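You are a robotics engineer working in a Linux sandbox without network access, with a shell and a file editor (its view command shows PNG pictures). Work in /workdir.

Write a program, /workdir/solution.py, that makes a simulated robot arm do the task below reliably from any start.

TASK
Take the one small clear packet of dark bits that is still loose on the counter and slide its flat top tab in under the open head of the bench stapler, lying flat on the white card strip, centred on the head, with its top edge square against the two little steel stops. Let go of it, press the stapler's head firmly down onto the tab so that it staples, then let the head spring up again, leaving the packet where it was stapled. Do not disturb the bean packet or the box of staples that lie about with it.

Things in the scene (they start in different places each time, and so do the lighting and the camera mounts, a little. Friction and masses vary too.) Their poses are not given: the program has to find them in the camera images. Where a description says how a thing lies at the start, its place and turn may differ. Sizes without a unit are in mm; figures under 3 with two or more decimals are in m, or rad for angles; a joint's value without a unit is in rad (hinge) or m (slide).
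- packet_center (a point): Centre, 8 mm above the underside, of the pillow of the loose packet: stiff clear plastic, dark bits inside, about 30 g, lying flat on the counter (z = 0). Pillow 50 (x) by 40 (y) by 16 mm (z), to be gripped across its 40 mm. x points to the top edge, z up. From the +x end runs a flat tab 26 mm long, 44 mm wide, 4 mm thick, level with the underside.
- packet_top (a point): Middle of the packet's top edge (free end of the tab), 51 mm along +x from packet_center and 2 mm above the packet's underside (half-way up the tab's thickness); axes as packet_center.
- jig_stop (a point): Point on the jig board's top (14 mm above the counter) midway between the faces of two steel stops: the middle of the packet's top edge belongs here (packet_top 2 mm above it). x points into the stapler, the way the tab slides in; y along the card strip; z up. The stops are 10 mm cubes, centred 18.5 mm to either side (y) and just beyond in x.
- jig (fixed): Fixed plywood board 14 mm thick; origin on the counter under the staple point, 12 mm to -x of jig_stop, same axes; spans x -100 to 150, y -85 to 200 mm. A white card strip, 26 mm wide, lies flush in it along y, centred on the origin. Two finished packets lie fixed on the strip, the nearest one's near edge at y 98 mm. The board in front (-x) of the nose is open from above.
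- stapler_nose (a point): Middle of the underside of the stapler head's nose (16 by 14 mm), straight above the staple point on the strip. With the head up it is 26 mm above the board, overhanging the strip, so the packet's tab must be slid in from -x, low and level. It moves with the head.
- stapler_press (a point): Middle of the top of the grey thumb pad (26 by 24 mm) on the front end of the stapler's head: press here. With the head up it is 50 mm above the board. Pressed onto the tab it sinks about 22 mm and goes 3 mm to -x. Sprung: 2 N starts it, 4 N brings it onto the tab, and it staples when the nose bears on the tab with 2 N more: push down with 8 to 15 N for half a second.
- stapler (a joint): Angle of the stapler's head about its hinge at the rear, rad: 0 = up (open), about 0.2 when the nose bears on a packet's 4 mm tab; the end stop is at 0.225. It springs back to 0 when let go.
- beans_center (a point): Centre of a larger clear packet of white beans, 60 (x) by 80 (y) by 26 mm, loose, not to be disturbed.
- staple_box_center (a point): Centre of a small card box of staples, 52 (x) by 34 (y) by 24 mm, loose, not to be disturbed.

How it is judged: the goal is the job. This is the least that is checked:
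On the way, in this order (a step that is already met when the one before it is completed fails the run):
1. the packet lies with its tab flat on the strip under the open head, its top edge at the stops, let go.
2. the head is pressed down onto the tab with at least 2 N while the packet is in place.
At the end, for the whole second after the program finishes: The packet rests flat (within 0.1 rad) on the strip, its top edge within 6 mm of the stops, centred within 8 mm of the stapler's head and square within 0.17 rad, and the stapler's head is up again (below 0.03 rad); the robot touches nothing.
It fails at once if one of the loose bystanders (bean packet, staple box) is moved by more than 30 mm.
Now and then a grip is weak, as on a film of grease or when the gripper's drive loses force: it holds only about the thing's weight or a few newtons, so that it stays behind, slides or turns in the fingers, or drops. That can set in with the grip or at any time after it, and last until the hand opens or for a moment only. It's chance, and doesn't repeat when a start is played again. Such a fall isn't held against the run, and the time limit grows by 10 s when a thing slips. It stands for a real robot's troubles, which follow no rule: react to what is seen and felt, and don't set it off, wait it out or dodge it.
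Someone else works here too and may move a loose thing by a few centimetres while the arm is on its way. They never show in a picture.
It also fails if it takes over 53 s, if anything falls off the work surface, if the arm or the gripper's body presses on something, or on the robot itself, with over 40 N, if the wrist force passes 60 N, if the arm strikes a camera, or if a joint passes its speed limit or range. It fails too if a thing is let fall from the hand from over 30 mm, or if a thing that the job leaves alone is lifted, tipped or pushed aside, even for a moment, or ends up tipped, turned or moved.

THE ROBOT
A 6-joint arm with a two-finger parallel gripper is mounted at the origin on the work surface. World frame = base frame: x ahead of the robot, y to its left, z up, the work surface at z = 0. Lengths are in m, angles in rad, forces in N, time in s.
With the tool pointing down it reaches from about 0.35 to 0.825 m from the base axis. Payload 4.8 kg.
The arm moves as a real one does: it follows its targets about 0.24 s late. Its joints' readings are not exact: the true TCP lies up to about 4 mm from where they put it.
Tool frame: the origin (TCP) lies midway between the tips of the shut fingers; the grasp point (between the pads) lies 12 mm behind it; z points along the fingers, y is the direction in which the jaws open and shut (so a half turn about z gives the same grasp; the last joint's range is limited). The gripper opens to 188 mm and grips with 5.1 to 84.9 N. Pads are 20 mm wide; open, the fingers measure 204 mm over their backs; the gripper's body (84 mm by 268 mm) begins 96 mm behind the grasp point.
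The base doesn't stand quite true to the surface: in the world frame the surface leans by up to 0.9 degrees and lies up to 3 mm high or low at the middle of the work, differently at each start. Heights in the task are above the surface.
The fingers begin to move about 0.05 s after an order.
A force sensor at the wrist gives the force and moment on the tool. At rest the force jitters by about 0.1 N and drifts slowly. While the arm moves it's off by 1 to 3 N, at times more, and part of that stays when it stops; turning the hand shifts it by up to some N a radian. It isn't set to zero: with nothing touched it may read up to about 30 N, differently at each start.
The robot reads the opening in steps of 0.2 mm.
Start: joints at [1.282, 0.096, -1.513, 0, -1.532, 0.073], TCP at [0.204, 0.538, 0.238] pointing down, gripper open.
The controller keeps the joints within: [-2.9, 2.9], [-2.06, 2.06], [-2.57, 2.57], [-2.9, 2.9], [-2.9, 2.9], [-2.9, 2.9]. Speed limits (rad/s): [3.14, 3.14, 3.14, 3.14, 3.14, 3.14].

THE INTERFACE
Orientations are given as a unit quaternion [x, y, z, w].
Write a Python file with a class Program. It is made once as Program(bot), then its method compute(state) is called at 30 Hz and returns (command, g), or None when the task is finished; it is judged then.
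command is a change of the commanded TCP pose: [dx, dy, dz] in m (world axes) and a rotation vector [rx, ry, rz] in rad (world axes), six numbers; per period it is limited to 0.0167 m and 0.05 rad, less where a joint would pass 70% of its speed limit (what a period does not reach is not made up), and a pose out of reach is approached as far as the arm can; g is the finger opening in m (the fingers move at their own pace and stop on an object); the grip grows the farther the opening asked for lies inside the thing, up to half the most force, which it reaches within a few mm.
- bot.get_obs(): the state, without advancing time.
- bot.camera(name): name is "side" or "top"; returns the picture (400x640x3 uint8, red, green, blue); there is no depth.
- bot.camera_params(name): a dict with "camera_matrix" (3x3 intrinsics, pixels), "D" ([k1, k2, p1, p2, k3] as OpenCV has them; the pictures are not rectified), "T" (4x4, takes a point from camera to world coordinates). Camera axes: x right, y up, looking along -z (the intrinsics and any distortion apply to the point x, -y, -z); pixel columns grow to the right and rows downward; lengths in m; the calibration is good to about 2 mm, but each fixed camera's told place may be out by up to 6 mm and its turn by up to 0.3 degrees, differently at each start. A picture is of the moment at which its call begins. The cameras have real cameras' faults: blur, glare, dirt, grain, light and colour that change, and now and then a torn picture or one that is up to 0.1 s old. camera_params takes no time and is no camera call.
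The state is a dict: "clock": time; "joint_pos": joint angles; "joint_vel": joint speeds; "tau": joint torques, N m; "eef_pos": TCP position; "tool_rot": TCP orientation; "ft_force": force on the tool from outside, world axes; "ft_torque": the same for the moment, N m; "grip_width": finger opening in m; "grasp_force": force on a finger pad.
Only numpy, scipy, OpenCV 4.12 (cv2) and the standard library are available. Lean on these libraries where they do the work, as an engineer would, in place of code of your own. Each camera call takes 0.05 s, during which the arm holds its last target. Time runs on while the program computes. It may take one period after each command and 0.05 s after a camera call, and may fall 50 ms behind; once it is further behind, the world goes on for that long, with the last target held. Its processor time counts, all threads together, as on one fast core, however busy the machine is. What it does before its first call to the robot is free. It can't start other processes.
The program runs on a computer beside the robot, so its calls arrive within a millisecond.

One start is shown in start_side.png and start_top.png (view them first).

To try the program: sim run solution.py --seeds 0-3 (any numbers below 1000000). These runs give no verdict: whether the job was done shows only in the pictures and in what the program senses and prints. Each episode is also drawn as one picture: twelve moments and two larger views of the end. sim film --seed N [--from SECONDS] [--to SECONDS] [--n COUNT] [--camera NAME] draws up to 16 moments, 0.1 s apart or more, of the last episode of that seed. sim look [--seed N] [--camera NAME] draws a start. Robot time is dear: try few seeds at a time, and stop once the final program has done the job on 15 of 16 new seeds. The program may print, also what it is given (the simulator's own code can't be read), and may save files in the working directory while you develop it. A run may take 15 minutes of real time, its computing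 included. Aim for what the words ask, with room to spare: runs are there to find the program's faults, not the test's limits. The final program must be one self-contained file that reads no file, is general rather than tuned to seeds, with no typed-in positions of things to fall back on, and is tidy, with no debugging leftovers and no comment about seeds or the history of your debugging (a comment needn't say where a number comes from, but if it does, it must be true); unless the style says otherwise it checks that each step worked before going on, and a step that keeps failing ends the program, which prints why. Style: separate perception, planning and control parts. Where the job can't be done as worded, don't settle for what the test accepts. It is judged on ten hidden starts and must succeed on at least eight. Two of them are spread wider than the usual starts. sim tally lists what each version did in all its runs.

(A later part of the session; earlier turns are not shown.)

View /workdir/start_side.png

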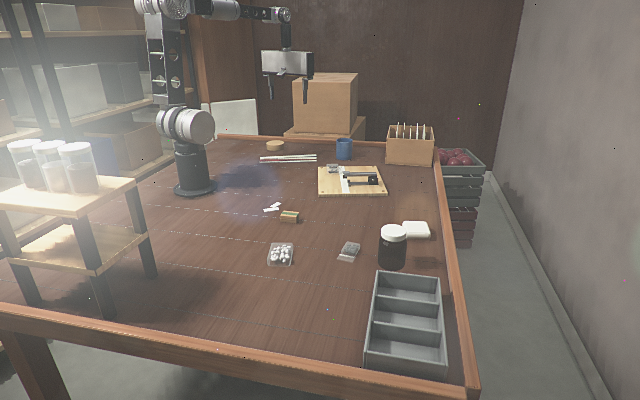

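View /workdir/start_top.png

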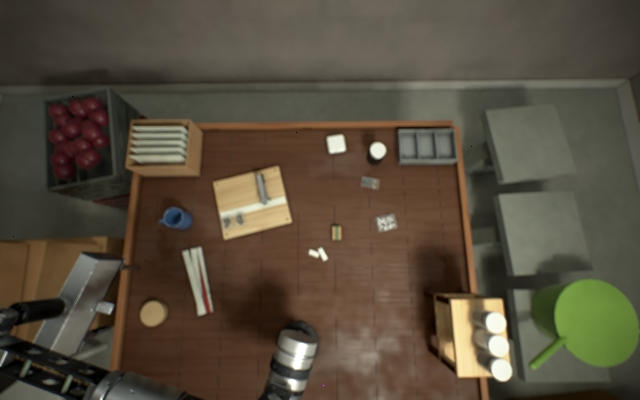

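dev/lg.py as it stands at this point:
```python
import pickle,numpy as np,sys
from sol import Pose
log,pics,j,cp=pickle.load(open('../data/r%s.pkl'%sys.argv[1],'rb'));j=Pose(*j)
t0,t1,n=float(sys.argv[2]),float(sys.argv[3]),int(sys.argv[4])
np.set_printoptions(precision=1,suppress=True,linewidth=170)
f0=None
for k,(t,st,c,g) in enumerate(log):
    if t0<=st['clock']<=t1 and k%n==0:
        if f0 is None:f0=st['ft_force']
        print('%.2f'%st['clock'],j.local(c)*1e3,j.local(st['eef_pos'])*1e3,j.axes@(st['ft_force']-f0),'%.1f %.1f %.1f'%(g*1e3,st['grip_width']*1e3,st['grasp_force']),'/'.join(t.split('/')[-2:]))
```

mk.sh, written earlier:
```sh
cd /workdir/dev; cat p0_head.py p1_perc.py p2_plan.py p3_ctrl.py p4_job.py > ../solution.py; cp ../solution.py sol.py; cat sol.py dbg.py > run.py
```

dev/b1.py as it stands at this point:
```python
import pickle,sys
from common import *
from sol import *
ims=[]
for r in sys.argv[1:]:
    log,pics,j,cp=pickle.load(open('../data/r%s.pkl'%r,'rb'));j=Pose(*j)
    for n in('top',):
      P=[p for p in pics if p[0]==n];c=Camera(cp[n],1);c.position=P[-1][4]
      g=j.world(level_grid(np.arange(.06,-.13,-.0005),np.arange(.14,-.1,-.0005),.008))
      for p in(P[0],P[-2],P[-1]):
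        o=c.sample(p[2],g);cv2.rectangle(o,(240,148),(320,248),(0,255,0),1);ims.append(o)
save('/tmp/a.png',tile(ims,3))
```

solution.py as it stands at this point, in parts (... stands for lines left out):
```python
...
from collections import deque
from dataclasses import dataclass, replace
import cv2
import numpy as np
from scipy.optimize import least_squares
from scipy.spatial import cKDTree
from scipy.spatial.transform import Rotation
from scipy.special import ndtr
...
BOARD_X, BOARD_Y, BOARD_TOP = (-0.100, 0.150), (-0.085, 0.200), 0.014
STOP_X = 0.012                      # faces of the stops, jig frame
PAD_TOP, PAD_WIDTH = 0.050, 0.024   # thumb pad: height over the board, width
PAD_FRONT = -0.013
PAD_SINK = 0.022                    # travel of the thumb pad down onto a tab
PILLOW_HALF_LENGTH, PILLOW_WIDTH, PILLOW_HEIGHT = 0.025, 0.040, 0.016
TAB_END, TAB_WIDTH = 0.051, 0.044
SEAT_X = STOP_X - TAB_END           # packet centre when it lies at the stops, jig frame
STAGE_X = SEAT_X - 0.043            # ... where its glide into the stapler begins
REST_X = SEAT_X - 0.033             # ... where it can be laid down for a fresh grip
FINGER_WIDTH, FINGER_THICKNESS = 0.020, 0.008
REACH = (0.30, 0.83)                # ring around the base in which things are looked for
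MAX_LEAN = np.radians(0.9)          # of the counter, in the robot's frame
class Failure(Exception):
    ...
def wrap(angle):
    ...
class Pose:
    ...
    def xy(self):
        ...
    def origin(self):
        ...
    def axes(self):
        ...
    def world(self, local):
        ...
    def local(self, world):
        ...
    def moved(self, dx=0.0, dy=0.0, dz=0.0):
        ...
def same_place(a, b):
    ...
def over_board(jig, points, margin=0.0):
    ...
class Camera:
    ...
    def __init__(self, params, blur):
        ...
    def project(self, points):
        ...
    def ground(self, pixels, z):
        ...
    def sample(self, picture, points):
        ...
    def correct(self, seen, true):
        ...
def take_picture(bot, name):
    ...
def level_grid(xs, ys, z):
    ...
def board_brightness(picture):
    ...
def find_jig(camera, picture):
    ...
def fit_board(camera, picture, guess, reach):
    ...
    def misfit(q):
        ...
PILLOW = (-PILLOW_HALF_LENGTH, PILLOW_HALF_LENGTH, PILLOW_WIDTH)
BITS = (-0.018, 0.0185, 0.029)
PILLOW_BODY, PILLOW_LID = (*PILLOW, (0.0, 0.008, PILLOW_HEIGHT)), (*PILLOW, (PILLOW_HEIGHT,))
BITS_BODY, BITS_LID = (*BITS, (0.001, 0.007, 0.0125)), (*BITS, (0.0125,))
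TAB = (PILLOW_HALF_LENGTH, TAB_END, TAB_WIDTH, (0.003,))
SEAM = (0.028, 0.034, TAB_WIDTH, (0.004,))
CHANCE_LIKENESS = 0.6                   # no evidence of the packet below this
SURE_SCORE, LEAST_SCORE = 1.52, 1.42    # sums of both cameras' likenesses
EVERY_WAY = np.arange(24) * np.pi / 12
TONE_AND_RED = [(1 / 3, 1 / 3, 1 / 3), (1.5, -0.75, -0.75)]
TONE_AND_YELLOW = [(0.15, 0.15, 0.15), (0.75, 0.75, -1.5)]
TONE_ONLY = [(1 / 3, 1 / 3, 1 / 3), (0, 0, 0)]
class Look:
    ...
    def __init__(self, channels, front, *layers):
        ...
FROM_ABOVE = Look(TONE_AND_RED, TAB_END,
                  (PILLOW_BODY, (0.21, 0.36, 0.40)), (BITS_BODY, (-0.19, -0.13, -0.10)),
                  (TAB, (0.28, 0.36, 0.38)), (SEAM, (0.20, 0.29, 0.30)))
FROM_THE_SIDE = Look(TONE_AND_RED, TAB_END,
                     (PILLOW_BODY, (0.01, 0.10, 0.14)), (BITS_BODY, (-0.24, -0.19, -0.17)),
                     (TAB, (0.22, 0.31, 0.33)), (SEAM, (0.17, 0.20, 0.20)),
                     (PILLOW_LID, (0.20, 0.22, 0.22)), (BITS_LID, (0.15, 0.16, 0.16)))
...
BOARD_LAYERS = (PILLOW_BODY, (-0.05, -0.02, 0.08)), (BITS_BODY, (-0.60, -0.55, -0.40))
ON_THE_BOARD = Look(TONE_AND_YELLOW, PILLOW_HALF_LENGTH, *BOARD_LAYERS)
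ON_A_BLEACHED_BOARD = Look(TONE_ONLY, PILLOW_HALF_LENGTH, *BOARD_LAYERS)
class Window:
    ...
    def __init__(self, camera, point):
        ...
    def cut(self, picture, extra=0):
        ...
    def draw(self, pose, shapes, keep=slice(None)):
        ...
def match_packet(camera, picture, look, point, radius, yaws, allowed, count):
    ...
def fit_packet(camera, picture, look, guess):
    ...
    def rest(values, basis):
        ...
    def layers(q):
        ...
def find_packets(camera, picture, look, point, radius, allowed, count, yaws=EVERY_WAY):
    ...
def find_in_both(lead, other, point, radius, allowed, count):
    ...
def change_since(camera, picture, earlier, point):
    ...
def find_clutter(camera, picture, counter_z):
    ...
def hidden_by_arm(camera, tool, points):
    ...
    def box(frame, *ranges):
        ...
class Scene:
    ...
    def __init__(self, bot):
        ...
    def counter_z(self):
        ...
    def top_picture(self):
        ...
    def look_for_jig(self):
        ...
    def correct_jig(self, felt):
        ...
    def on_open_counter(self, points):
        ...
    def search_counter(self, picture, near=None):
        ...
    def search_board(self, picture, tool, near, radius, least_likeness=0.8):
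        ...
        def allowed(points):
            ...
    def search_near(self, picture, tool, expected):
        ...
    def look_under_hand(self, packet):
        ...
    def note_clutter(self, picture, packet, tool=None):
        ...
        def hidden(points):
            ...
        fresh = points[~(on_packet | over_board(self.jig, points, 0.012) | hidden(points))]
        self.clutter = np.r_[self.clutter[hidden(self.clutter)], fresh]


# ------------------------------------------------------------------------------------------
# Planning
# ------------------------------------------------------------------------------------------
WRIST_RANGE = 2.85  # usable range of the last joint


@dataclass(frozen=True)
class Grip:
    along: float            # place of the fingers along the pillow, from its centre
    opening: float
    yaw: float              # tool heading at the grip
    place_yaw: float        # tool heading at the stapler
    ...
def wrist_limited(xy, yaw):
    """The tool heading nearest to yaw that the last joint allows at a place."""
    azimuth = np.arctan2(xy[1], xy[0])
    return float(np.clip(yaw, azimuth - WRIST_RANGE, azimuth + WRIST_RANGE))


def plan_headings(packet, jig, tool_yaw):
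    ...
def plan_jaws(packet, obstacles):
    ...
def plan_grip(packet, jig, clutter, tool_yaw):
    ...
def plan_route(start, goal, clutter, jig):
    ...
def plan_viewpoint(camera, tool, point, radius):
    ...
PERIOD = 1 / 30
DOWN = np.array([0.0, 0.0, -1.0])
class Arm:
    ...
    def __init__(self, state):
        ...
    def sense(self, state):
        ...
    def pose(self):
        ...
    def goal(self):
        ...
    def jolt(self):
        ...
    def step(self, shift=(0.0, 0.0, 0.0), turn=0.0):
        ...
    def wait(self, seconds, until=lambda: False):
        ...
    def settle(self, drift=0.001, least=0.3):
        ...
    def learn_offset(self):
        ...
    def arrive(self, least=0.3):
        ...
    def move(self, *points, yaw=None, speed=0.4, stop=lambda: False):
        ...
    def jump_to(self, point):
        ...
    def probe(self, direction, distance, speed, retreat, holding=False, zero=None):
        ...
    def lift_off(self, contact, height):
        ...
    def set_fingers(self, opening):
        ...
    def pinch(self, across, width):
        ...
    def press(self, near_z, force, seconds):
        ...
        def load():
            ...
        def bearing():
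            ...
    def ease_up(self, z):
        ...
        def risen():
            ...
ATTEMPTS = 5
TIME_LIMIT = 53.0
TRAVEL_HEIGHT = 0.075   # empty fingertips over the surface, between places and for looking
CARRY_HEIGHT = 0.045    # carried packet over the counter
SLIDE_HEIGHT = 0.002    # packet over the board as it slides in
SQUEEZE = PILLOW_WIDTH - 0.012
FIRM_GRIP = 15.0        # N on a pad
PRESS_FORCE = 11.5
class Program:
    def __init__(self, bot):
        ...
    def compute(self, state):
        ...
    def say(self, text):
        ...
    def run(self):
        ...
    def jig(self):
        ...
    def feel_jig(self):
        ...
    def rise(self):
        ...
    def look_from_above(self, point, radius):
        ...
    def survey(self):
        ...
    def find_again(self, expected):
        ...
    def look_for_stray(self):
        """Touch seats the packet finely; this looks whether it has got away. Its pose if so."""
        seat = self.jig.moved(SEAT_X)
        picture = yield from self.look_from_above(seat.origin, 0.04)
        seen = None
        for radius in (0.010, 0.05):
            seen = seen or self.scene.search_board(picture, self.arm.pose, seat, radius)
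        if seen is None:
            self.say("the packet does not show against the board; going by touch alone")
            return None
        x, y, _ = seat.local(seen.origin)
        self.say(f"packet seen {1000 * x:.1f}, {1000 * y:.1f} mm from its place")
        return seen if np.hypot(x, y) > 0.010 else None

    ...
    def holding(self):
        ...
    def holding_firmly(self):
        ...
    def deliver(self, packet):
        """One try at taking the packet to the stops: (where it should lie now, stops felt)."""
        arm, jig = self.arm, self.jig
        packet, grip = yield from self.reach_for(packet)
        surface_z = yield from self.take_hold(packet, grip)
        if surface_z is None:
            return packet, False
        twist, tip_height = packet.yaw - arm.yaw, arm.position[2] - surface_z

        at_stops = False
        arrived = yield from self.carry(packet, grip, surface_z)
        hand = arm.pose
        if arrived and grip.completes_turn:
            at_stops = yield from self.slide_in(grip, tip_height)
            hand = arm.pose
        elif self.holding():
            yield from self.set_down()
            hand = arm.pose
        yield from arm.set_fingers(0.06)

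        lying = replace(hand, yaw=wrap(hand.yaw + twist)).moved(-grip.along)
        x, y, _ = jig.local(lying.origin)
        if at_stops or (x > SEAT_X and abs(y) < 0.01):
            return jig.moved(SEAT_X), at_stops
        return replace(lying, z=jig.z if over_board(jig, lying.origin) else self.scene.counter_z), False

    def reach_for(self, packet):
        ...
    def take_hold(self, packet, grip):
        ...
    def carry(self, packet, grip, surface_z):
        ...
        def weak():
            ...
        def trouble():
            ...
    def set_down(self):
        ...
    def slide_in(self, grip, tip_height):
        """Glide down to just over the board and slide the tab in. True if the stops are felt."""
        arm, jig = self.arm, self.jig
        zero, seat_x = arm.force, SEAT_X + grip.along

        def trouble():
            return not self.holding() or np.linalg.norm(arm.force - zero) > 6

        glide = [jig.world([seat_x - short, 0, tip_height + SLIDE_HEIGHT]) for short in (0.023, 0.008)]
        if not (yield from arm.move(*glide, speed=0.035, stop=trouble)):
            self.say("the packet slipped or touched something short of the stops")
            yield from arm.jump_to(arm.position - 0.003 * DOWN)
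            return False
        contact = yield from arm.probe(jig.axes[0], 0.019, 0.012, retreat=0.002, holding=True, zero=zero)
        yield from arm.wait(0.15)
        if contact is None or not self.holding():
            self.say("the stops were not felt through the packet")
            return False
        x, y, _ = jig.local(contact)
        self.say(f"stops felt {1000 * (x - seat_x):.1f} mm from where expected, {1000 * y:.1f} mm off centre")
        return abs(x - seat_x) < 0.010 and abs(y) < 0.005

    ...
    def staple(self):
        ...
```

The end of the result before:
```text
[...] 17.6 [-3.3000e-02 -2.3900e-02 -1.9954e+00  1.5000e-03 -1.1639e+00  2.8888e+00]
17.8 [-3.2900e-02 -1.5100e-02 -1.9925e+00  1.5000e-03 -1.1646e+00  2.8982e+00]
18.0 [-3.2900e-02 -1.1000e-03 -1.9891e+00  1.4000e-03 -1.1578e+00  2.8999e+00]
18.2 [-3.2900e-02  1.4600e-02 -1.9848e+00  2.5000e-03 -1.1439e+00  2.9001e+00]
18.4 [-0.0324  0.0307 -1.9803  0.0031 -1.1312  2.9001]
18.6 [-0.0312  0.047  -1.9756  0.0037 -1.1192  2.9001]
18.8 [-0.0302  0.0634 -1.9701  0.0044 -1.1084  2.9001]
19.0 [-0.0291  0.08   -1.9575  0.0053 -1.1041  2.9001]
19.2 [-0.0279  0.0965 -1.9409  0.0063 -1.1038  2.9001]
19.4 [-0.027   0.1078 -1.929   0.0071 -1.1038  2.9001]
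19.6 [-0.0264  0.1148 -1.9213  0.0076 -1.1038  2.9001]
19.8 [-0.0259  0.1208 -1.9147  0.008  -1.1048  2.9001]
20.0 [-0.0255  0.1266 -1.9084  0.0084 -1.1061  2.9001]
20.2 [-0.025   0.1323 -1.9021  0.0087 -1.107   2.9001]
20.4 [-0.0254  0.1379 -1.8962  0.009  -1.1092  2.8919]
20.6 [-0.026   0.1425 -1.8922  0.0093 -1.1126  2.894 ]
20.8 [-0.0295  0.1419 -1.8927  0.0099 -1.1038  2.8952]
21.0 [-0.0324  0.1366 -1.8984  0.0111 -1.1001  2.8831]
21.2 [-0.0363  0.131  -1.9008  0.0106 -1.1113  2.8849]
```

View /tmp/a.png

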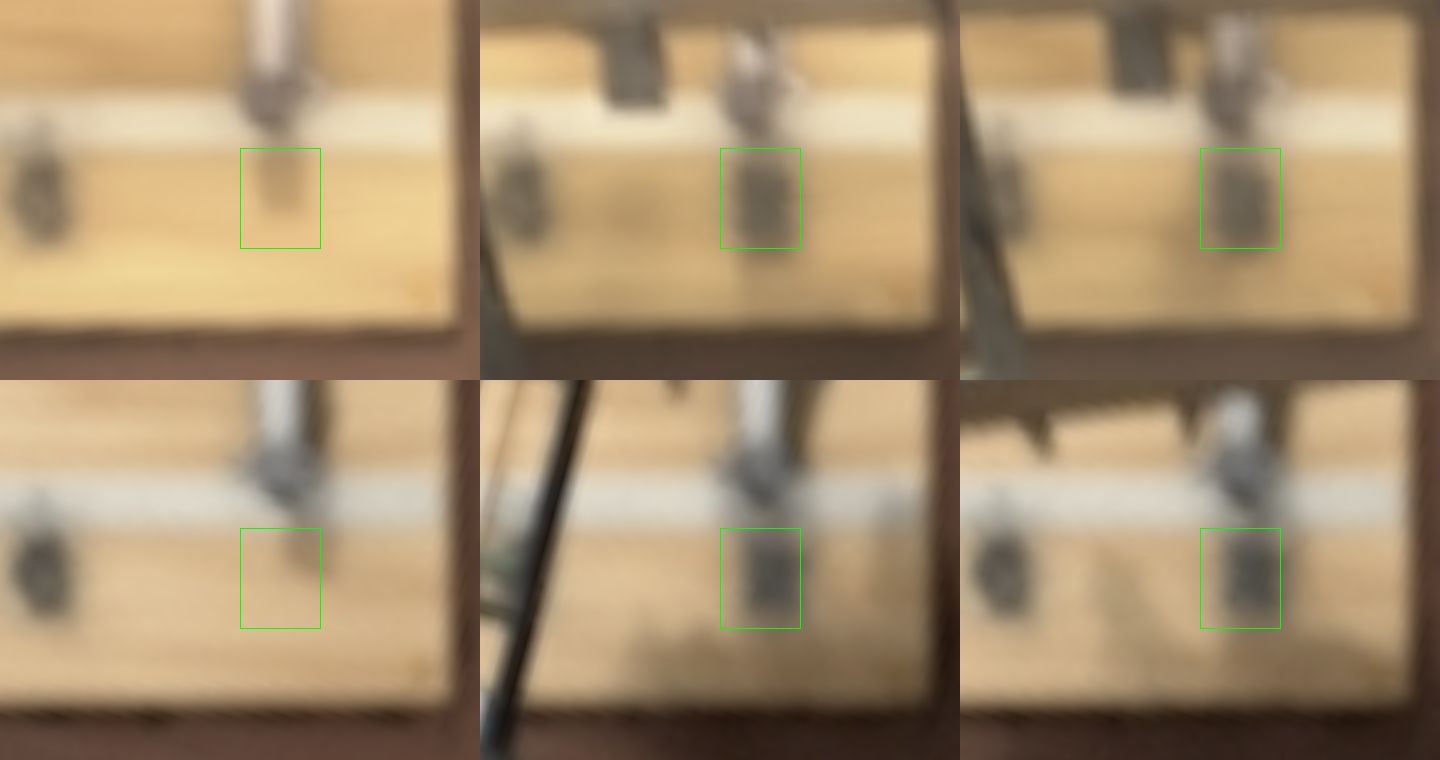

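```bash
cd /workdir/dev; python3 lg.py 23760564808 13.4 15.6 1; echo;  python3 lg.py 22916884398 22.2 23.6 2; python3 - <<'E'
import pickle,numpy as np,glob
from scipy.spatial.transform import Rotation as R
o=[]
for f in glob.glob('../data/r*.pkl'):
    for t,st,c,g in pickle.load(open(f,'rb'))[0][::20]:
        p=st['eef_pos'];q=st['joint_pos'];a=R.from_quat(st['tool_rot']).as_matrix()[:,0]
        o.append([np.sin(q[0]-np.arctan2(p[1],p[0]))*np.hypot(*p[:2]),(q[0]-q[5]-np.arctan2(a[1],a[0])+np.pi)%(2*np.pi)-np.pi])
print(np.percentile(o,[1,50,99],axis=0))
E
```

```text
13.40 [  84.4 -437.2  -14.3] [  84.3 -437.4   -8.9] [0. 0. 0.] 68.0 67.9 0.0 take_hold/probe
13.43 [  84.4 -437.2  -15. ] [  84.3 -437.4   -9.6] [0.1 0.1 0.2] 68.0 67.9 0.0 take_hold/probe
13.47 [  84.4 -437.2  -15.7] [  84.3 -437.4  -10.3] [ 0.3 -0.5  0.3] 68.0 67.9 0.0 take_hold/probe
13.50 [  84.4 -437.2  -16.5] [  84.3 -437.4  -11.1] [ 0.1 -0.4 -0. ] 68.0 67.9 0.0 take_hold/probe
13.53 [  84.4 -437.2  -17.2] [  84.3 -437.4  -11.8] [-0.2  0.1 -0.2] 68.0 67.9 0.0 take_hold/probe
13.57 [  84.4 -437.2  -17.9] [  84.3 -437.5  -12.5] [-0.2 -0.5 -0.2] 68.0 67.9 0.0 take_hold/probe
13.60 [  84.3 -437.5   -9.2] [  84.3 -437.5  -13.2] [-0.5  0.7  4.5] 68.0 67.9 3.6 probe/jump_to
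13.63 [  84.3 -437.5   -9.2] [  84.3 -437.5  -13.2] [-0.3 -0.2  2.7] 68.0 67.9 0.7 take_hold/wait
13.67 [  84.3 -437.5   -9.2] [  84.3 -437.5  -13.3] [-0.2  0.1  5.8] 68.0 67.9 2.5 take_hold/wait
13.70 [  84.3 -437.5   -9.2] [  84.3 -437.4  -13.3] [-0.8 -0.2  5.5] 68.0 67.9 2.5 take_hold/wait
13.73 [  84.3 -437.5   -9.2] [  84.4 -437.4  -13.3] [-0.7  0.2  5.8] 28.0 67.9 2.9 set_fingers/wait
13.77 [  84.3 -437.5   -9.2] [  84.5 -437.3  -13.3] [-0.7  0.1  6.1] 28.0 67.9 3.1 set_fingers/wait
13.80 [  84.3 -437.5   -9.2] [  84.7 -437.7  -13.3] [-1.3 -0.9  4.1] 28.0 67.1 1.9 set_fingers/wait
13.83 [  84.3 -437.5   -9.2] [  85.2 -438.6  -13.3] [ 0.9 -1.9  3.2] 28.0 62.7 1.4 take_hold/set_fingers
13.87 [  84.3 -437.5   -9.2] [  84.6 -439.   -13.3] [-1.4 -2.4  3.7] 28.0 56.5 1.9 take_hold/set_fingers
13.90 [  84.3 -437.5   -9.2] [  84.5 -439.   -13.3] [ 0.8 -2.   3.1] 28.0 49.4 1.8 take_hold/set_fingers
13.93 [  84.3 -437.5   -9.2] [  84.2 -438.9  -13.3] [ 0.9 -2.4  3.1] 28.0 41.8 2.1 take_hold/set_fingers
13.97 [  84.3 -437.5   -9.2] [  84.1 -438.9  -13.3] [ 1.7 -2.6  2.4] 28.0 39.7 42.8 take_hold/set_fingers
14.00 [  84.3 -437.5   -8.8] [  83.9 -438.8  -13.3] [ 1.4 -2.5  2.9] 28.0 39.7 42.8 carry/move
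14.03 [  84.3 -437.5   -7.8] [  83.7 -438.6  -13.3] [ 1.6 -1.8  3.1] 28.0 39.7 42.9 carry/move
14.07 [  84.3 -437.5   -6.3] [  83.5 -438.5  -13.3] [ 1.9 -2.   3.3] 28.0 39.7 42.9 carry/move
14.10 [  84.3 -437.5   -4.4] [  83.2 -438.4  -13.3] [ 1.4 -1.6  3.2] 28.0 39.7 43.0 carry/move
14.13 [  84.3 -437.5   -1.9] [  82.7 -438.   -13.2] [ 0.9 -1.3  2.1] 28.0 39.7 43.6 carry/move
14.17 [  81.5 -437.3  -13.1] [  81.5 -437.3  -13.1] [-1.1 -0.7  0.3] 28.0 39.9 13.9 carry/jump_to
14.20 [  81.5 -437.3  -13.1] [  81.1 -436.8  -12.9] [-0.3 -0.4 -1.3] 28.0 39.9 6.1 settle/wait
14.23 [  81.5 -437.3  -13.1] [  80.9 -436.5  -12.3] [-0.7 -0.3 -0.9] 28.0 39.9 5.1 settle/wait
14.27 [  81.5 -437.3  -13.1] [  81.1 -436.6  -11.5] [-0.4 -0.4 -0.2] 28.0 39.9 4.8 settle/wait
14.30 [  81.5 -437.3  -13.1] [  81.6 -436.9  -10.9] [ 0.8 -0.7 -0.1] 28.0 39.9 4.8 settle/wait
14.33 [  81.5 -437.3  -13.1] [  81.6 -436.9  -10.7] [-0.3 -0.3  0. ] 28.0 39.9 4.8 settle/wait
14.37 [  81.5 -437.3  -13.1] [  81.9 -437.   -10.6] [-0.4 -0.2 -0.3] 28.0 39.9 4.8 settle/wait
14.40 [  81.5 -437.3  -13.1] [  82.5 -437.3  -10.6] [ 0.7 -0.5 -0.2] 28.0 39.9 4.8 settle/wait
14.43 [  81.5 -437.3  -13.1] [  82.8 -437.5  -10.7] [ 0.7 -0.8  0.1] 28.0 39.9 4.8 settle/wait
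14.47 [  81.5 -437.3  -13.1] [  82.7 -437.5  -11.1] [ 0.2 -0.6  0.2] 28.0 39.9 4.8 settle/wait
14.50 [  81.5 -437.3  -13.1] [  82.5 -437.4  -11.6] [ 0.1 -0.4 -0.2] 28.0 39.9 4.8 settle/wait
14.53 [  81.5 -437.3  -13.1] [  82.2 -437.4  -12. ] [-0.2 -0.3 -0.6] 28.0 39.9 4.8 settle/wait
14.57 [  81.5 -437.3  -13.1] [  82.1 -437.4  -12.3] [-0.1 -0.5 -0.5] 28.0 39.9 4.8 settle/wait
14.60 [  81.5 -437.3  -13.1] [  82.  -437.4  -12.5] [-0.3 -0.5 -0.4] 28.0 39.9 4.8 settle/wait
14.63 [  81.5 -437.3  -13.9] [  81.9 -437.5  -12.7] [-0.1 -0.8  0. ] 28.0 39.9 4.8 set_down/probe
14.67 [  81.5 -437.3  -14.6] [  81.8 -437.5  -12.9] [ 0.2 -0.5 -0.1] 28.0 39.9 4.8 set_down/probe
14.70 [  81.5 -437.3  -15.3] [  81.7 -437.5  -13. ] [-0.  -0.6 -0. ] 28.0 39.9 4.8 set_down/probe
14.73 [  81.5 -437.3  -16.1] [  81.7 -437.5  -13.1] [-0.2 -0.5  0. ] 28.0 39.9 4.8 set_down/probe
14.77 [  81.5 -437.3  -16.8] [  81.7 -437.5  -13.2] [-0.4 -0.2  1. ] 28.0 39.9 5.1 set_down/probe
14.80 [  81.5 -437.3  -17.5] [  81.8 -437.6  -13.3] [-0.7 -0.3  1.4] 28.0 39.9 4.9 set_down/probe
14.83 [  81.5 -437.3  -18.3] [  81.9 -437.7  -13.3] [-0.7 -0.3  2.4] 28.0 39.9 5.1 set_down/probe
14.87 [  81.5 -437.3  -19. ] [  82.1 -437.8  -13.3] [-0.7 -0.1  2.8] 28.0 39.9 5.3 set_down/probe
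14.90 [  82.3 -438.   -10.3] [  82.3 -438.   -13.3] [-0.8 -0.2  4. ] 28.0 39.9 5.2 probe/jump_to
14.93 [  82.3 -438.   -10.3] [  82.5 -438.1  -13.4] [-0.8 -0.1  4.8] 60.0 39.9 5.4 set_fingers/wait
14.97 [  82.3 -438.   -10.3] [  82.8 -438.3  -13.4] [-0.6 -0.4  5.4] 60.0 39.9 5.3 set_fingers/wait
15.00 [  82.3 -438.   -10.3] [  82.8 -438.2  -13.4] [-0.3 -0.8  5.9] 60.0 40.9 3.0 set_fingers/wait
15.03 [  82.3 -438.   -10.3] [  82.  -436.6  -13.3] [1.  3.3 6.4] 60.0 45.2 3.2 deliver/set_fingers
15.07 [  82.3 -438.   -10.3] [  81.  -434.2  -13.2] [-3.5  5.  11.5] 60.0 51.5 5.2 deliver/set_fingers
15.10 [  82.3 -438.   -10.3] [  80.7 -431.9  -13.2] [-7.3  2.  10.7] 60.0 55.7 5.0 deliver/set_fingers
15.13 [  82.3 -438.   -10.3] [  80.4 -431.   -13.1] [-5.4  6.  12.5] 60.0 57.8 6.5 deliver/set_fingers
15.17 [  82.3 -438.   -10.3] [  80.5 -432.   -13.1] [-0.4 -2.1  7.3] 60.0 58.9 3.6 deliver/set_fingers
15.20 [  82.3 -438.   -10.3] [  80.4 -431.7  -13. ] [-1.9  1.6  6.4] 60.0 59.5 3.2 deliver/set_fingers
15.23 [  82.3 -438.    -9.4] [  80.5 -431.5  -13.1] [-2.3  1.5 10.3] 60.0 59.7 5.6 rise/move
15.27 [  82.3 -438.    -7.5] [  80.5 -431.4  -13. ] [-2.7  1.1  8.1] 60.0 59.9 3.8 rise/move
15.30 [  82.3 -438.    -4.7] [  80.4 -431.5  -13. ] [-2.   1.5  8.1] 60.0 59.9 3.8 rise/move
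15.33 [  82.3 -438.    -1. ] [  80.4 -431.4  -13. ] [-1.7  0.6  7.4] 60.0 59.9 3.7 rise/move
15.37 [  82.3 -438.     3.7] [  80.4 -431.4  -13. ] [-0.4  0.4  4.7] 60.0 59.9 2.2 rise/move
15.40 [  82.3 -438.     9.4] [  80.4 -431.4  -12.9] [-0.6 -0.9  2.3] 60.0 59.9 1.1 rise/move
15.43 [  82.3 -438.    15.9] [  80.4 -431.4  -12.7] [ 0.2 -0.1 -1. ] 60.0 59.9 0.0 rise/move
15.47 [  82.3 -438.    22.5] [  80.4 -431.7  -11.8] [-0.1 -0.4 -1.5] 60.0 59.9 0.0 rise/move
15.50 [  82.3 -438.    29. ] [  80.4 -432.2   -9.7] [ 0.4 -1.  -2.1] 60.0 59.9 0.0 rise/move
15.53 [  82.3 -438.    35.6] [  80.6 -432.8   -6.5] [ 0.6 -1.4 -0.7] 60.0 59.9 0.0 rise/move
15.57 [  82.3 -438.    42.2] [  81.  -433.5   -2.4] [ 0.1 -1.4 -1.1] 60.0 59.9 0.0 rise/move
15.60 [  82.3 -438.    48.7] [  81.5 -434.2    2.2] [-0.8 -0.5 -0.4] 60.0 59.9 0.0 rise/move

22.24 [ -97.8 -143.    -9.7] [ -97.4 -143.2  -13.8] [0. 0. 0.] 68.0 67.9 4.0 take_hold/wait
22.31 [ -97.8 -143.    -9.7] [ -97.4 -143.2  -13.8] [-0.3  1.   5.4] 68.0 67.9 7.2 take_hold/wait
22.38 [ -97.8 -143.    -9.7] [ -97.4 -143.2  -13.8] [-0.5  0.8  5.5] 28.0 67.9 7.4 set_fingers/wait
22.44 [ -97.8 -143.    -9.7] [ -97.4 -143.6  -13.8] [ 1.9 -0.8  2.6] 28.0 62.9 6.0 take_hold/set_fingers
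22.51 [ -97.8 -143.    -9.7] [ -97.7 -143.5  -13.8] [ 2.2 -0.9 -0.9] 28.0 49.4 4.3 take_hold/set_fingers
22.57 [ -97.8 -143.    -9.7] [ -98.1 -143.4  -13.8] [ 2.  -1.  -3.5] 28.0 39.7 43.7 take_hold/set_fingers
22.64 [ -97.8 -143.    -8.2] [ -98.1 -143.4  -13.7] [ 2.4 -1.3 -5.3] 28.0 39.7 43.6 carry/move
22.71 [ -97.8 -143.    -4.8] [ -98.1 -143.3  -13.7] [ 2.3 -1.4 -7.7] 28.0 39.7 42.8 carry/move
22.77 [ -98.4 -142.9  -13.4] [ -98.4 -142.9  -13.4] [  2.   -0.6 -10.1] 28.0 39.9 13.6 carry/jump_to
22.84 [ -98.4 -142.9  -13.4] [ -99.2 -142.8  -12. ] [ 1.6 -0.6 -9.7] 28.0 39.9 10.3 settle/wait
22.91 [ -98.4 -142.9  -13.4] [ -99.7 -142.8  -11.7] [ 1.9 -0.3 -9.1] 28.0 39.9 10.1 settle/wait
22.98 [ -98.4 -142.9  -13.4] [ -99.8 -142.8  -11.6] [ 1.9 -0.2 -9.1] 28.0 39.9 10.1 settle/wait
23.04 [ -98.4 -142.9  -13.4] [ -99.2 -142.8  -11.7] [  1.8  -0.  -10.3] 28.0 39.9 10.1 settle/wait
23.11 [ -98.4 -142.9  -13.4] [ -98.2 -143.   -11.6] [ 1.9 -0.  -9.3] 28.0 39.9 10.1 settle/wait
23.18 [ -98.4 -142.9  -13.4] [ -97.7 -143.1  -11.7] [ 1.8 -0.2 -9.7] 28.0 39.9 10.1 settle/wait
23.24 [ -98.4 -142.9  -14.8] [ -97.3 -143.2  -11.7] [ 2.  -0.  -9.4] 28.0 39.9 10.1 set_down/probe
23.31 [ -98.4 -142.9  -16.3] [ -97.  -143.2  -11.7] [ 2.2 -0.1 -9.7] 28.0 39.9 10.1 set_down/probe
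23.38 [ -98.4 -142.9  -17.8] [ -96.7 -143.3  -12.1] [ 1.8 -0.2 -9.7] 28.0 39.9 10.1 set_down/probe
23.44 [ -98.4 -142.9  -19.2] [ -96.5 -143.3  -12.9] [ 1.9 -0.1 -9.5] 28.0 39.9 10.1 set_down/probe
23.51 [ -98.4 -142.9  -20.7] [ -96.4 -143.4  -13.7] [ 2.  -1.1 -6.5] 28.0 39.9 8.8 set_down/probe
23.57 [ -96.5 -143.4  -10.8] [ -96.5 -143.4  -13.8] [2.3 0.4 5.6] 60.0 39.9 13.2 set_fingers/wait
[[ 3.83803915e-02 -9.61513815e-04]
 [ 4.18415823e-02  5.63314880e-05]
 [ 4.27874263e-02  4.64791545e-03]]
```

```bash
cd /workdir/dev; python3 - <<'E'
s=open('p2_plan.py').read()
s=s.replace("WRIST_RANGE = 2.85  # usable range of the last joint\n","WRIST_RANGE = 2.85      # usable range of the last joint\nARM_SIDESTEP = 0.042    # the TCP lies this far to the right of where the first joint points\n")
s=s.replace('''    azimuth = np.arctan2(xy[1], xy[0])
    return float(np.clip(yaw, azimuth - WRIST_RANGE, azimuth + WRIST_RANGE))''','''    first_joint = np.arctan2(xy[1], xy[0]) + np.arcsin(ARM_SIDESTEP / np.hypot(xy[0], xy[1]))
    return float(np.clip(yaw, first_joint - WRIST_RANGE, first_joint + WRIST_RANGE))''')
open('p2_plan.py','w').write(s)
s=open('p4_job.py').read()
s=s.replace('''        return abs(x - seat_x) < 0.010 and abs(y) < 0.005
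''','''        if abs(y) > 0.004:
            arm.offset = arm.offset + y * jig.axes[1]   # so that the next try aims off by as much
            return False
        return abs(x - seat_x) < 0.010
''')
s=s.replace("np.hypot(x, y) > 0.010","np.hypot(x, y) > 0.012").replace("for radius in (0.010, 0.05)","for radius in (0.012, 0.05)")
s=s.replace("yield from arm.set_fingers(0.06)","yield from arm.set_fingers(min(grip.opening, 0.06))")
open('p4_job.py','w').write(s)
E
sh mk.sh; cd ..; sim run solution.py --seeds 215; sim run solution.py --seeds 300-307 | grep -v drawn
```

```text
seed 215: ran (29.03 s, 0.27 s of it while the program computed)
  peaks (forces smoothed over 0.04 s; joint_speed as a share of its limit): {'wrist_N': 12.63, 'joint_speed': 0.57}; upsets: ['packet was moved 25 mm at 10.1 s']
  printed:
    [ 7.9 s] jig felt [ 3.8 -1.9  2. ] mm from where it was seen
    [11.5 s] the packet has been moved
    [20.9 s] stops felt 2.3 mm from where expected, -0.3 mm off centre
    [22.7 s] packet seen -1.0, -0.2 mm from its place
    [26.8 s] press held 0.4 mm from the depth of a tab; head back up to 50 mm
    [27.6 s] packet seen -1.0, -0.0 mm from its place
    [27.6 s] stapled
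seed 215 drawn, picture: /workdir/pics/film_94_215.png
1 run
seed 300: ran (35.53 s, 0.4 s of it while the program computed)
  peaks (forces smoothed over 0.04 s; joint_speed as a share of its limit): {'wrist_N': 27.06, 'joint_speed': 0.41}; upsets: ['packet was moved 15 mm at 2.4 s']
  printed:
    [ 7.8 s] jig felt [3.7 0.4 2.7] mm from where it was seen
    [15.2 s] carrying stopped: jaws 40 mm, 13 N
    [27.6 s] stops felt -1.8 mm from where expected, -0.7 mm off centre
    [29.4 s] packet seen -0.7, -1.4 mm from its place
    [33.3 s] press held 0.9 mm from the depth of a tab; head back up to 50 mm
    [34.1 s] packet seen -0.5, -1.7 mm from its place
    [34.1 s] stapled
seed 301: ran (26.96 s, 0.34 s of it while the program computed)
  peaks (forces smoothed over 0.04 s; joint_speed as a share of its limit): {'wrist_N': 18.28, 'joint_speed': 0.55}; upsets: ['packet was moved 23 mm at 2.5 s']
  printed:
    [ 7.5 s] jig felt [6.1 7.3 0.4] mm from where it was seen
    [18.9 s] stops felt 0.2 mm from where expected, -0.2 mm off centre
    [20.7 s] packet seen -0.6, 1.5 mm from its place
    [24.7 s] press held 0.5 mm from the depth of a tab; head back up to 48 mm
    [25.5 s] packet seen -0.3, 1.1 mm from its place
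    [25.5 s] stapled
seed 302: ran (29.06 s, 0.33 s of it while the program computed)
  peaks (forces smoothed over 0.04 s; joint_speed as a share of its limit): {'wrist_N': 15.71, 'joint_speed': 0.58}; upsets: ['packet was moved 35 mm at 9.8 s']
  printed:
    [ 6.8 s] jig felt [-2.1  5.5  3.3] mm from where it was seen
    [10.9 s] the packet has been moved
    [21.1 s] stops felt 2.3 mm from where expected, -1.1 mm off centre
    [22.8 s] packet seen -0.5, 0.1 mm from its place
    [26.8 s] press held 0.8 mm from the depth of a tab; head back up to 50 mm
    [27.6 s] packet seen -0.6, 0.0 mm from its place
    [27.6 s] stapled
seed 303: ran (26.59 s, 0.28 s of it while the program computed)
  peaks (forces smoothed over 0.04 s; joint_speed as a share of its limit): {'wrist_N': 18.94, 'joint_speed': 0.23}
  printed:
    [ 7.2 s] jig felt [-2.6  4.2  0.1] mm from where it was seen
    [18.6 s] stops felt -1.8 mm from where expected, -1.4 mm off centre
    [20.3 s] packet seen -2.6, 0.6 mm from its place
    [24.4 s] press held 0.9 mm from the depth of a tab; head back up to 50 mm
    [25.1 s] packet seen -2.1, 0.9 mm from its place
    [25.1 s] stapled
seed 304: ran (27.4 s, 0.25 s of it while the program computed)
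  peaks (forces smoothed over 0.04 s; joint_speed as a share of its limit): {'wrist_N': 12.61, 'joint_speed': 0.25}
  printed:
    [ 7.2 s] jig felt [ 0.3 -5.1  4.7] mm from where it was seen
    [19.4 s] stops felt 0.1 mm from where expected, -0.5 mm off centre
    [21.1 s] packet seen -1.8, -4.3 mm from its place
    [25.2 s] press held 0.6 mm from the depth of a tab; head back up to 50 mm
    [25.9 s] packet seen -3.2, -4.3 mm from its place
    [25.9 s] stapled
seed 305: ran (29.32 s, 0.35 s of it while the program computed)
  peaks (forces smoothed over 0.04 s; joint_speed as a share of its limit): {'wrist_N': 17.12, 'joint_speed': 0.27}; upsets: ['packet was moved 32 mm at 10.1 s']
  printed:
    [ 7.9 s] jig felt [ 1.  -5.9  2.6] mm from where it was seen
    [11.2 s] the packet has been moved
    [21.2 s] stops felt 3.6 mm from where expected, -2.3 mm off centre
    [23.0 s] packet seen -1.1, -1.2 mm from its place
    [27.1 s] press held 0.7 mm from the depth of a tab; head back up to 49 mm
    [27.9 s] packet seen -1.3, -1.5 mm from its place
    [27.9 s] stapled
seed 306: ran (27.68 s, 0.17 s of it while the program computed)
  peaks (forces smoothed over 0.04 s; joint_speed as a share of its limit): {'wrist_N': 13.9, 'joint_speed': 0.37}; upsets: ['packet was moved 31 mm at 1.6 s']
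  printed:
    [ 6.9 s] jig felt [-0.9 -3.5  8.6] mm from where it was seen
    [19.6 s] stops felt 2.6 mm from where expected, -0.7 mm off centre
    [21.4 s] packet seen -2.6, -3.7 mm from its place
    [25.5 s] press held 0.5 mm from the depth of a tab; head back up to 49 mm
    [26.2 s] packet seen -2.9, -3.5 mm from its place
    [26.2 s] stapled
seed 307: ran (36.83 s, 0.59 s of it while the program computed)
  peaks (forces smoothed over 0.04 s; joint_speed as a share of its limit): {'wrist_N': 16.57, 'joint_speed': 0.27}
  printed:
    [ 7.2 s] jig felt [-1.4 -6.4  4.4] mm from where it was seen
    [14.3 s] carrying stopped: jaws 40 mm, 8 N
    [28.8 s] stops felt 0.7 mm from where expected, -2.3 mm off centre
    [30.5 s] packet seen -1.5, -0.5 mm from its place
    [34.6 s] press held 0.4 mm from the depth of a tab; head back up to 49 mm
    [35.4 s] packet seen -1.3, -0.5 mm from its place
    [35.4 s] stapled
8 run
```

```bash
cd /workdir; sim run solution.py --seeds 308-315 | grep -v drawn; sim tally; python3 - <<'E'
import cv2,glob,numpy as np
ims=[]
for s in range(300,316):
    im=cv2.imread(sorted(glob.glob(f'pics/film_*_{s}.png'))[-1]);c=im[840:970,830:1050]
    c=cv2.resize(c,None,fx=2.2,fy=2.2,interpolation=cv2.INTER_CUBIC);cv2.putText(c,str(s),(5,22),0,.7,(0,255,255),2);ims.append(c)
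cv2.imwrite('/tmp/a.png',np.vstack([np.hstack(ims[i:i+4]) for i in range(0,16,4)]))
E
```

View /tmp/a.png

```text
seed 308: ran (29.18 s, 0.4 s of it while the program computed)
  peaks (forces smoothed over 0.04 s; joint_speed as a share of its limit): {'wrist_N': 14.19, 'joint_speed': 0.41}; upsets: ['packet was moved 21 mm at 2.0 s']
  printed:
    [ 7.9 s] jig felt [3.7 0.3 0.5] mm from where it was seen
    [21.2 s] stops felt -0.4 mm from where expected, -0.5 mm off centre
    [22.9 s] packet seen 0.6, -2.6 mm from its place
    [27.0 s] press held 0.9 mm from the depth of a tab; head back up to 50 mm
    [27.7 s] packet seen 0.8, -2.6 mm from its place
    [27.7 s] stapled
seed 309: ran (38.33 s, 0.4 s of it while the program computed)
  peaks (forces smoothed over 0.04 s; joint_speed as a share of its limit): {'wrist_N': 13.72, 'joint_speed': 0.56}
  printed:
    [ 7.0 s] jig felt [-5.1  4.4  3.2] mm from where it was seen
    [14.8 s] carrying stopped: jaws 40 mm, 13 N
    [30.3 s] stops felt 1.6 mm from where expected, -0.4 mm off centre
    [32.0 s] packet seen -0.1, -3.0 mm from its place
    [36.1 s] press held 0.5 mm from the depth of a tab; head back up to 49 mm
    [36.9 s] packet seen -0.2, -3.0 mm from its place
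    [36.9 s] stapled
seed 310: ran (42.88 s, 0.49 s of it while the program computed)
  peaks (forces smoothed over 0.04 s; joint_speed as a share of its limit): {'wrist_N': 34.4, 'joint_speed': 0.37}
  printed:
    [ 7.3 s] jig felt [-1.9  3.1 -1.6] mm from where it was seen
    [14.3 s] carrying stopped: jaws 40 mm, 11 N
    [22.1 s] carrying stopped: jaws 40 mm, 10 N
    [34.8 s] stops felt 2.1 mm from where expected, -1.0 mm off centre
    [36.5 s] packet seen 3.0, 1.6 mm from its place
    [40.7 s] press held 0.4 mm from the depth of a tab; head back up to 50 mm
    [41.4 s] packet seen 2.9, 1.9 mm from its place
    [41.4 s] stapled
seed 311: ran (27.37 s, 0.42 s of it while the program computed)
  peaks (forces smoothed over 0.04 s; joint_speed as a share of its limit): {'wrist_N': 12.9, 'joint_speed': 0.56}
  printed:
    [ 7.4 s] jig felt [-4.2 -1.1  3.3] mm from where it was seen
    [19.4 s] stops felt 1.6 mm from where expected, 0.1 mm off centre
    [21.1 s] packet seen 0.1, 2.9 mm from its place
    [25.1 s] press held 0.7 mm from the depth of a tab; head back up to 50 mm
    [25.9 s] packet seen -0.1, 3.2 mm from its place
    [25.9 s] stapled
seed 312: ran (28.55 s, 0.42 s of it while the program computed)
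  peaks (forces smoothed over 0.04 s; joint_speed as a share of its limit): {'wrist_N': 12.29, 'joint_speed': 0.55}; upsets: ['packet was moved 31 mm at 10.8 s']
  printed:
    [ 8.0 s] jig felt [11.6  9.8  0.2] mm from where it was seen
    [11.8 s] the packet has been moved
    [20.6 s] stops felt -5.1 mm from where expected, -1.8 mm off centre
    [22.3 s] packet seen 0.4, 0.9 mm from its place
    [26.3 s] press held 0.6 mm from the depth of a tab; head back up to 50 mm
    [27.1 s] packet seen 0.3, 0.8 mm from its place
    [27.1 s] stapled
seed 313: ran (28.01 s, 0.41 s of it while the program computed)
  peaks (forces smoothed over 0.04 s; joint_speed as a share of its limit): {'wrist_N': 13.23, 'joint_speed': 0.5}; upsets: ['packet was moved 16 mm at 9.5 s']
  printed:
    [ 7.2 s] jig felt [-0.6 -5.1 -1.5] mm from where it was seen
    [10.7 s] the packet has been moved
    [20.0 s] stops felt 0.2 mm from where expected, -1.2 mm off centre
    [21.8 s] packet seen -1.2, 1.8 mm from its place
    [25.8 s] press held 0.8 mm from the depth of a tab; head back up to 50 mm
    [26.6 s] packet seen -1.5, 1.9 mm from its place
    [26.6 s] stapled
seed 314: ran (29.75 s, 0.3 s of it while the program computed)
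  peaks (forces smoothed over 0.04 s; joint_speed as a share of its limit): {'wrist_N': 14.18, 'joint_speed': 0.43}; upsets: ['packet was moved 18 mm at 2.2 s']
  printed:
    [ 8.0 s] jig felt [4.6 0.2 1.5] mm from where it was seen
    [21.8 s] stops felt 1.2 mm from where expected, -0.3 mm off centre
    [23.5 s] packet seen -0.0, -2.3 mm from its place
    [27.5 s] press held 0.8 mm from the depth of a tab; head back up to 50 mm
    [28.3 s] packet seen -0.1, -2.3 mm from its place
    [28.3 s] stapled
seed 315: ran (37.5 s, 0.43 s of it while the program computed)
  peaks (forces smoothed over 0.04 s; joint_speed as a share of its limit): {'wrist_N': 16.56, 'joint_speed': 0.46}
  printed:
    [ 7.7 s] jig felt [5.9 4.7 4.8] mm from where it was seen
    [29.5 s] stops felt -2.4 mm from where expected, -0.4 mm off centre
    [31.2 s] packet seen -1.9, 2.4 mm from its place
    [35.3 s] press held 0.7 mm from the depth of a tab; head back up to 50 mm
    [36.0 s] packet seen -1.9, 2.4 mm from its place
    [36.0 s] stapled
8 run
versions 1-2: 24 runs
version 3, dev/exp.py: 1 runs, on seeds 0; peak wrist force 21 N, highest fall 0 mm, largest shift of a thing to be left alone 0 mm
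version 4, dev/run.py: 2 runs, on seeds 0-1; peak wrist force 29 N, highest fall 0 mm, largest shift of a thing to be left alone 0 mm
version 5, dev/run.py: 2 runs, on seeds 0-1; peak wrist force 15 N, highest fall 0 mm, largest shift of a thing to be left alone 0 mm
version 6, dev/run.py: 6 runs, on seeds 2-7; peak wrist force 18 N, highest fall 0 mm, largest shift of a thing to be left alone 0 mm
version 7, dev/grab.py: 36 runs, on seeds 100-135; peak wrist force 2 N, highest fall 0 mm, largest shift of a thing to be left alone 0 mm
version 8, dev/run.py: 1 runs, on seeds 2; peak wrist force 13 N, highest fall 0 mm, largest shift of a thing to be left alone 0 mm
version 9, dev/drop190.py: 1 runs, on seeds 8; peak wrist force 20 N, highest fall 24 mm, largest shift of a thing to be left alone 0 mm
version 10, dev/drop105.py: 1 runs, on seeds 9; peak wrist force 16 N, highest fall 24 mm, largest shift of a thing to be left alone 0 mm
version 11, dev/drop45.py: 1 runs, on seeds 10; peak wrist force 13 N, highest fall 24 mm, largest shift of a thing to be left alone 0 mm
version 12, solution.py: 16 runs, on seeds 200-215; peak wrist force 28 N, highest fall 0 mm, largest shift of a thing to be left alone 0 mm
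version 13, dev/run.py: 2 runs, on seeds 213,215; peak wrist force 14 N, highest fall 0 mm, largest shift of a thing to be left alone 0 mm
version 14, solution.py as it stands: 17 runs, on seeds 215,300-315; peak wrist force 34 N, highest fall 0 mm, largest shift of a thing to be left alone 0 mm
```

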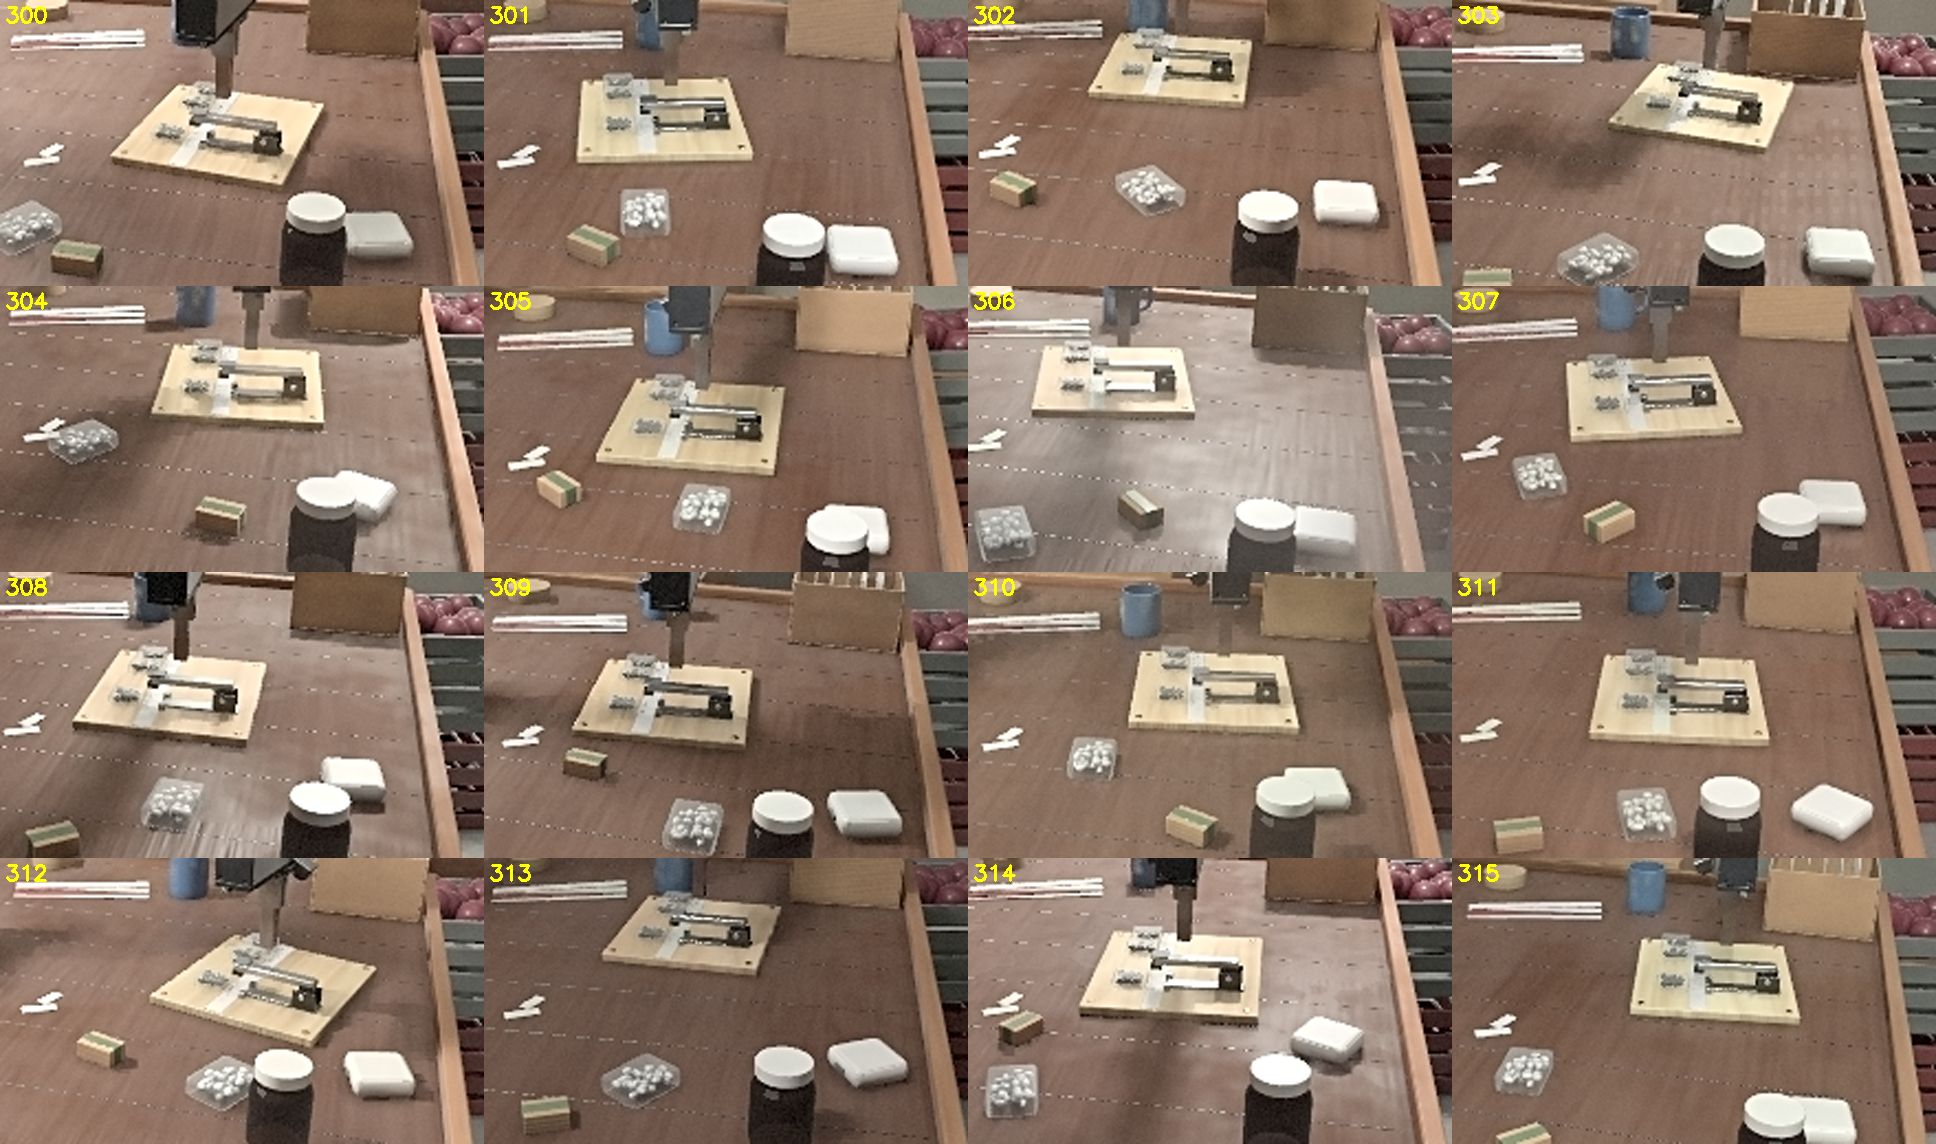

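```bash
cd /workdir; python3 - <<'E'
import ast,re
s=open('solution.py').read();t=ast.parse(s)
names={n.name for n in ast.walk(t) if isinstance(n,(ast.FunctionDef,ast.ClassDef))}|{n.id for n in ast.walk(t) if isinstance(n,ast.Name) and isinstance(n.ctx,ast.Store)}
print('unused:',[n for n in names if len(re.findall(r'\b%s\b'%n,s))<2]);print(len(s.splitlines()),'lines')
E
grep -niE "seed|debug|open\(|pickle|workdir" solution.py; sim tally | tail -1
```

```text
unused: ['compute']
1085 lines
version 14, solution.py as it stands: 17 runs, on seeds 215,300-315; peak wrist force 34 N, highest fall 0 mm, largest shift of a thing to be left alone 0 mm
```

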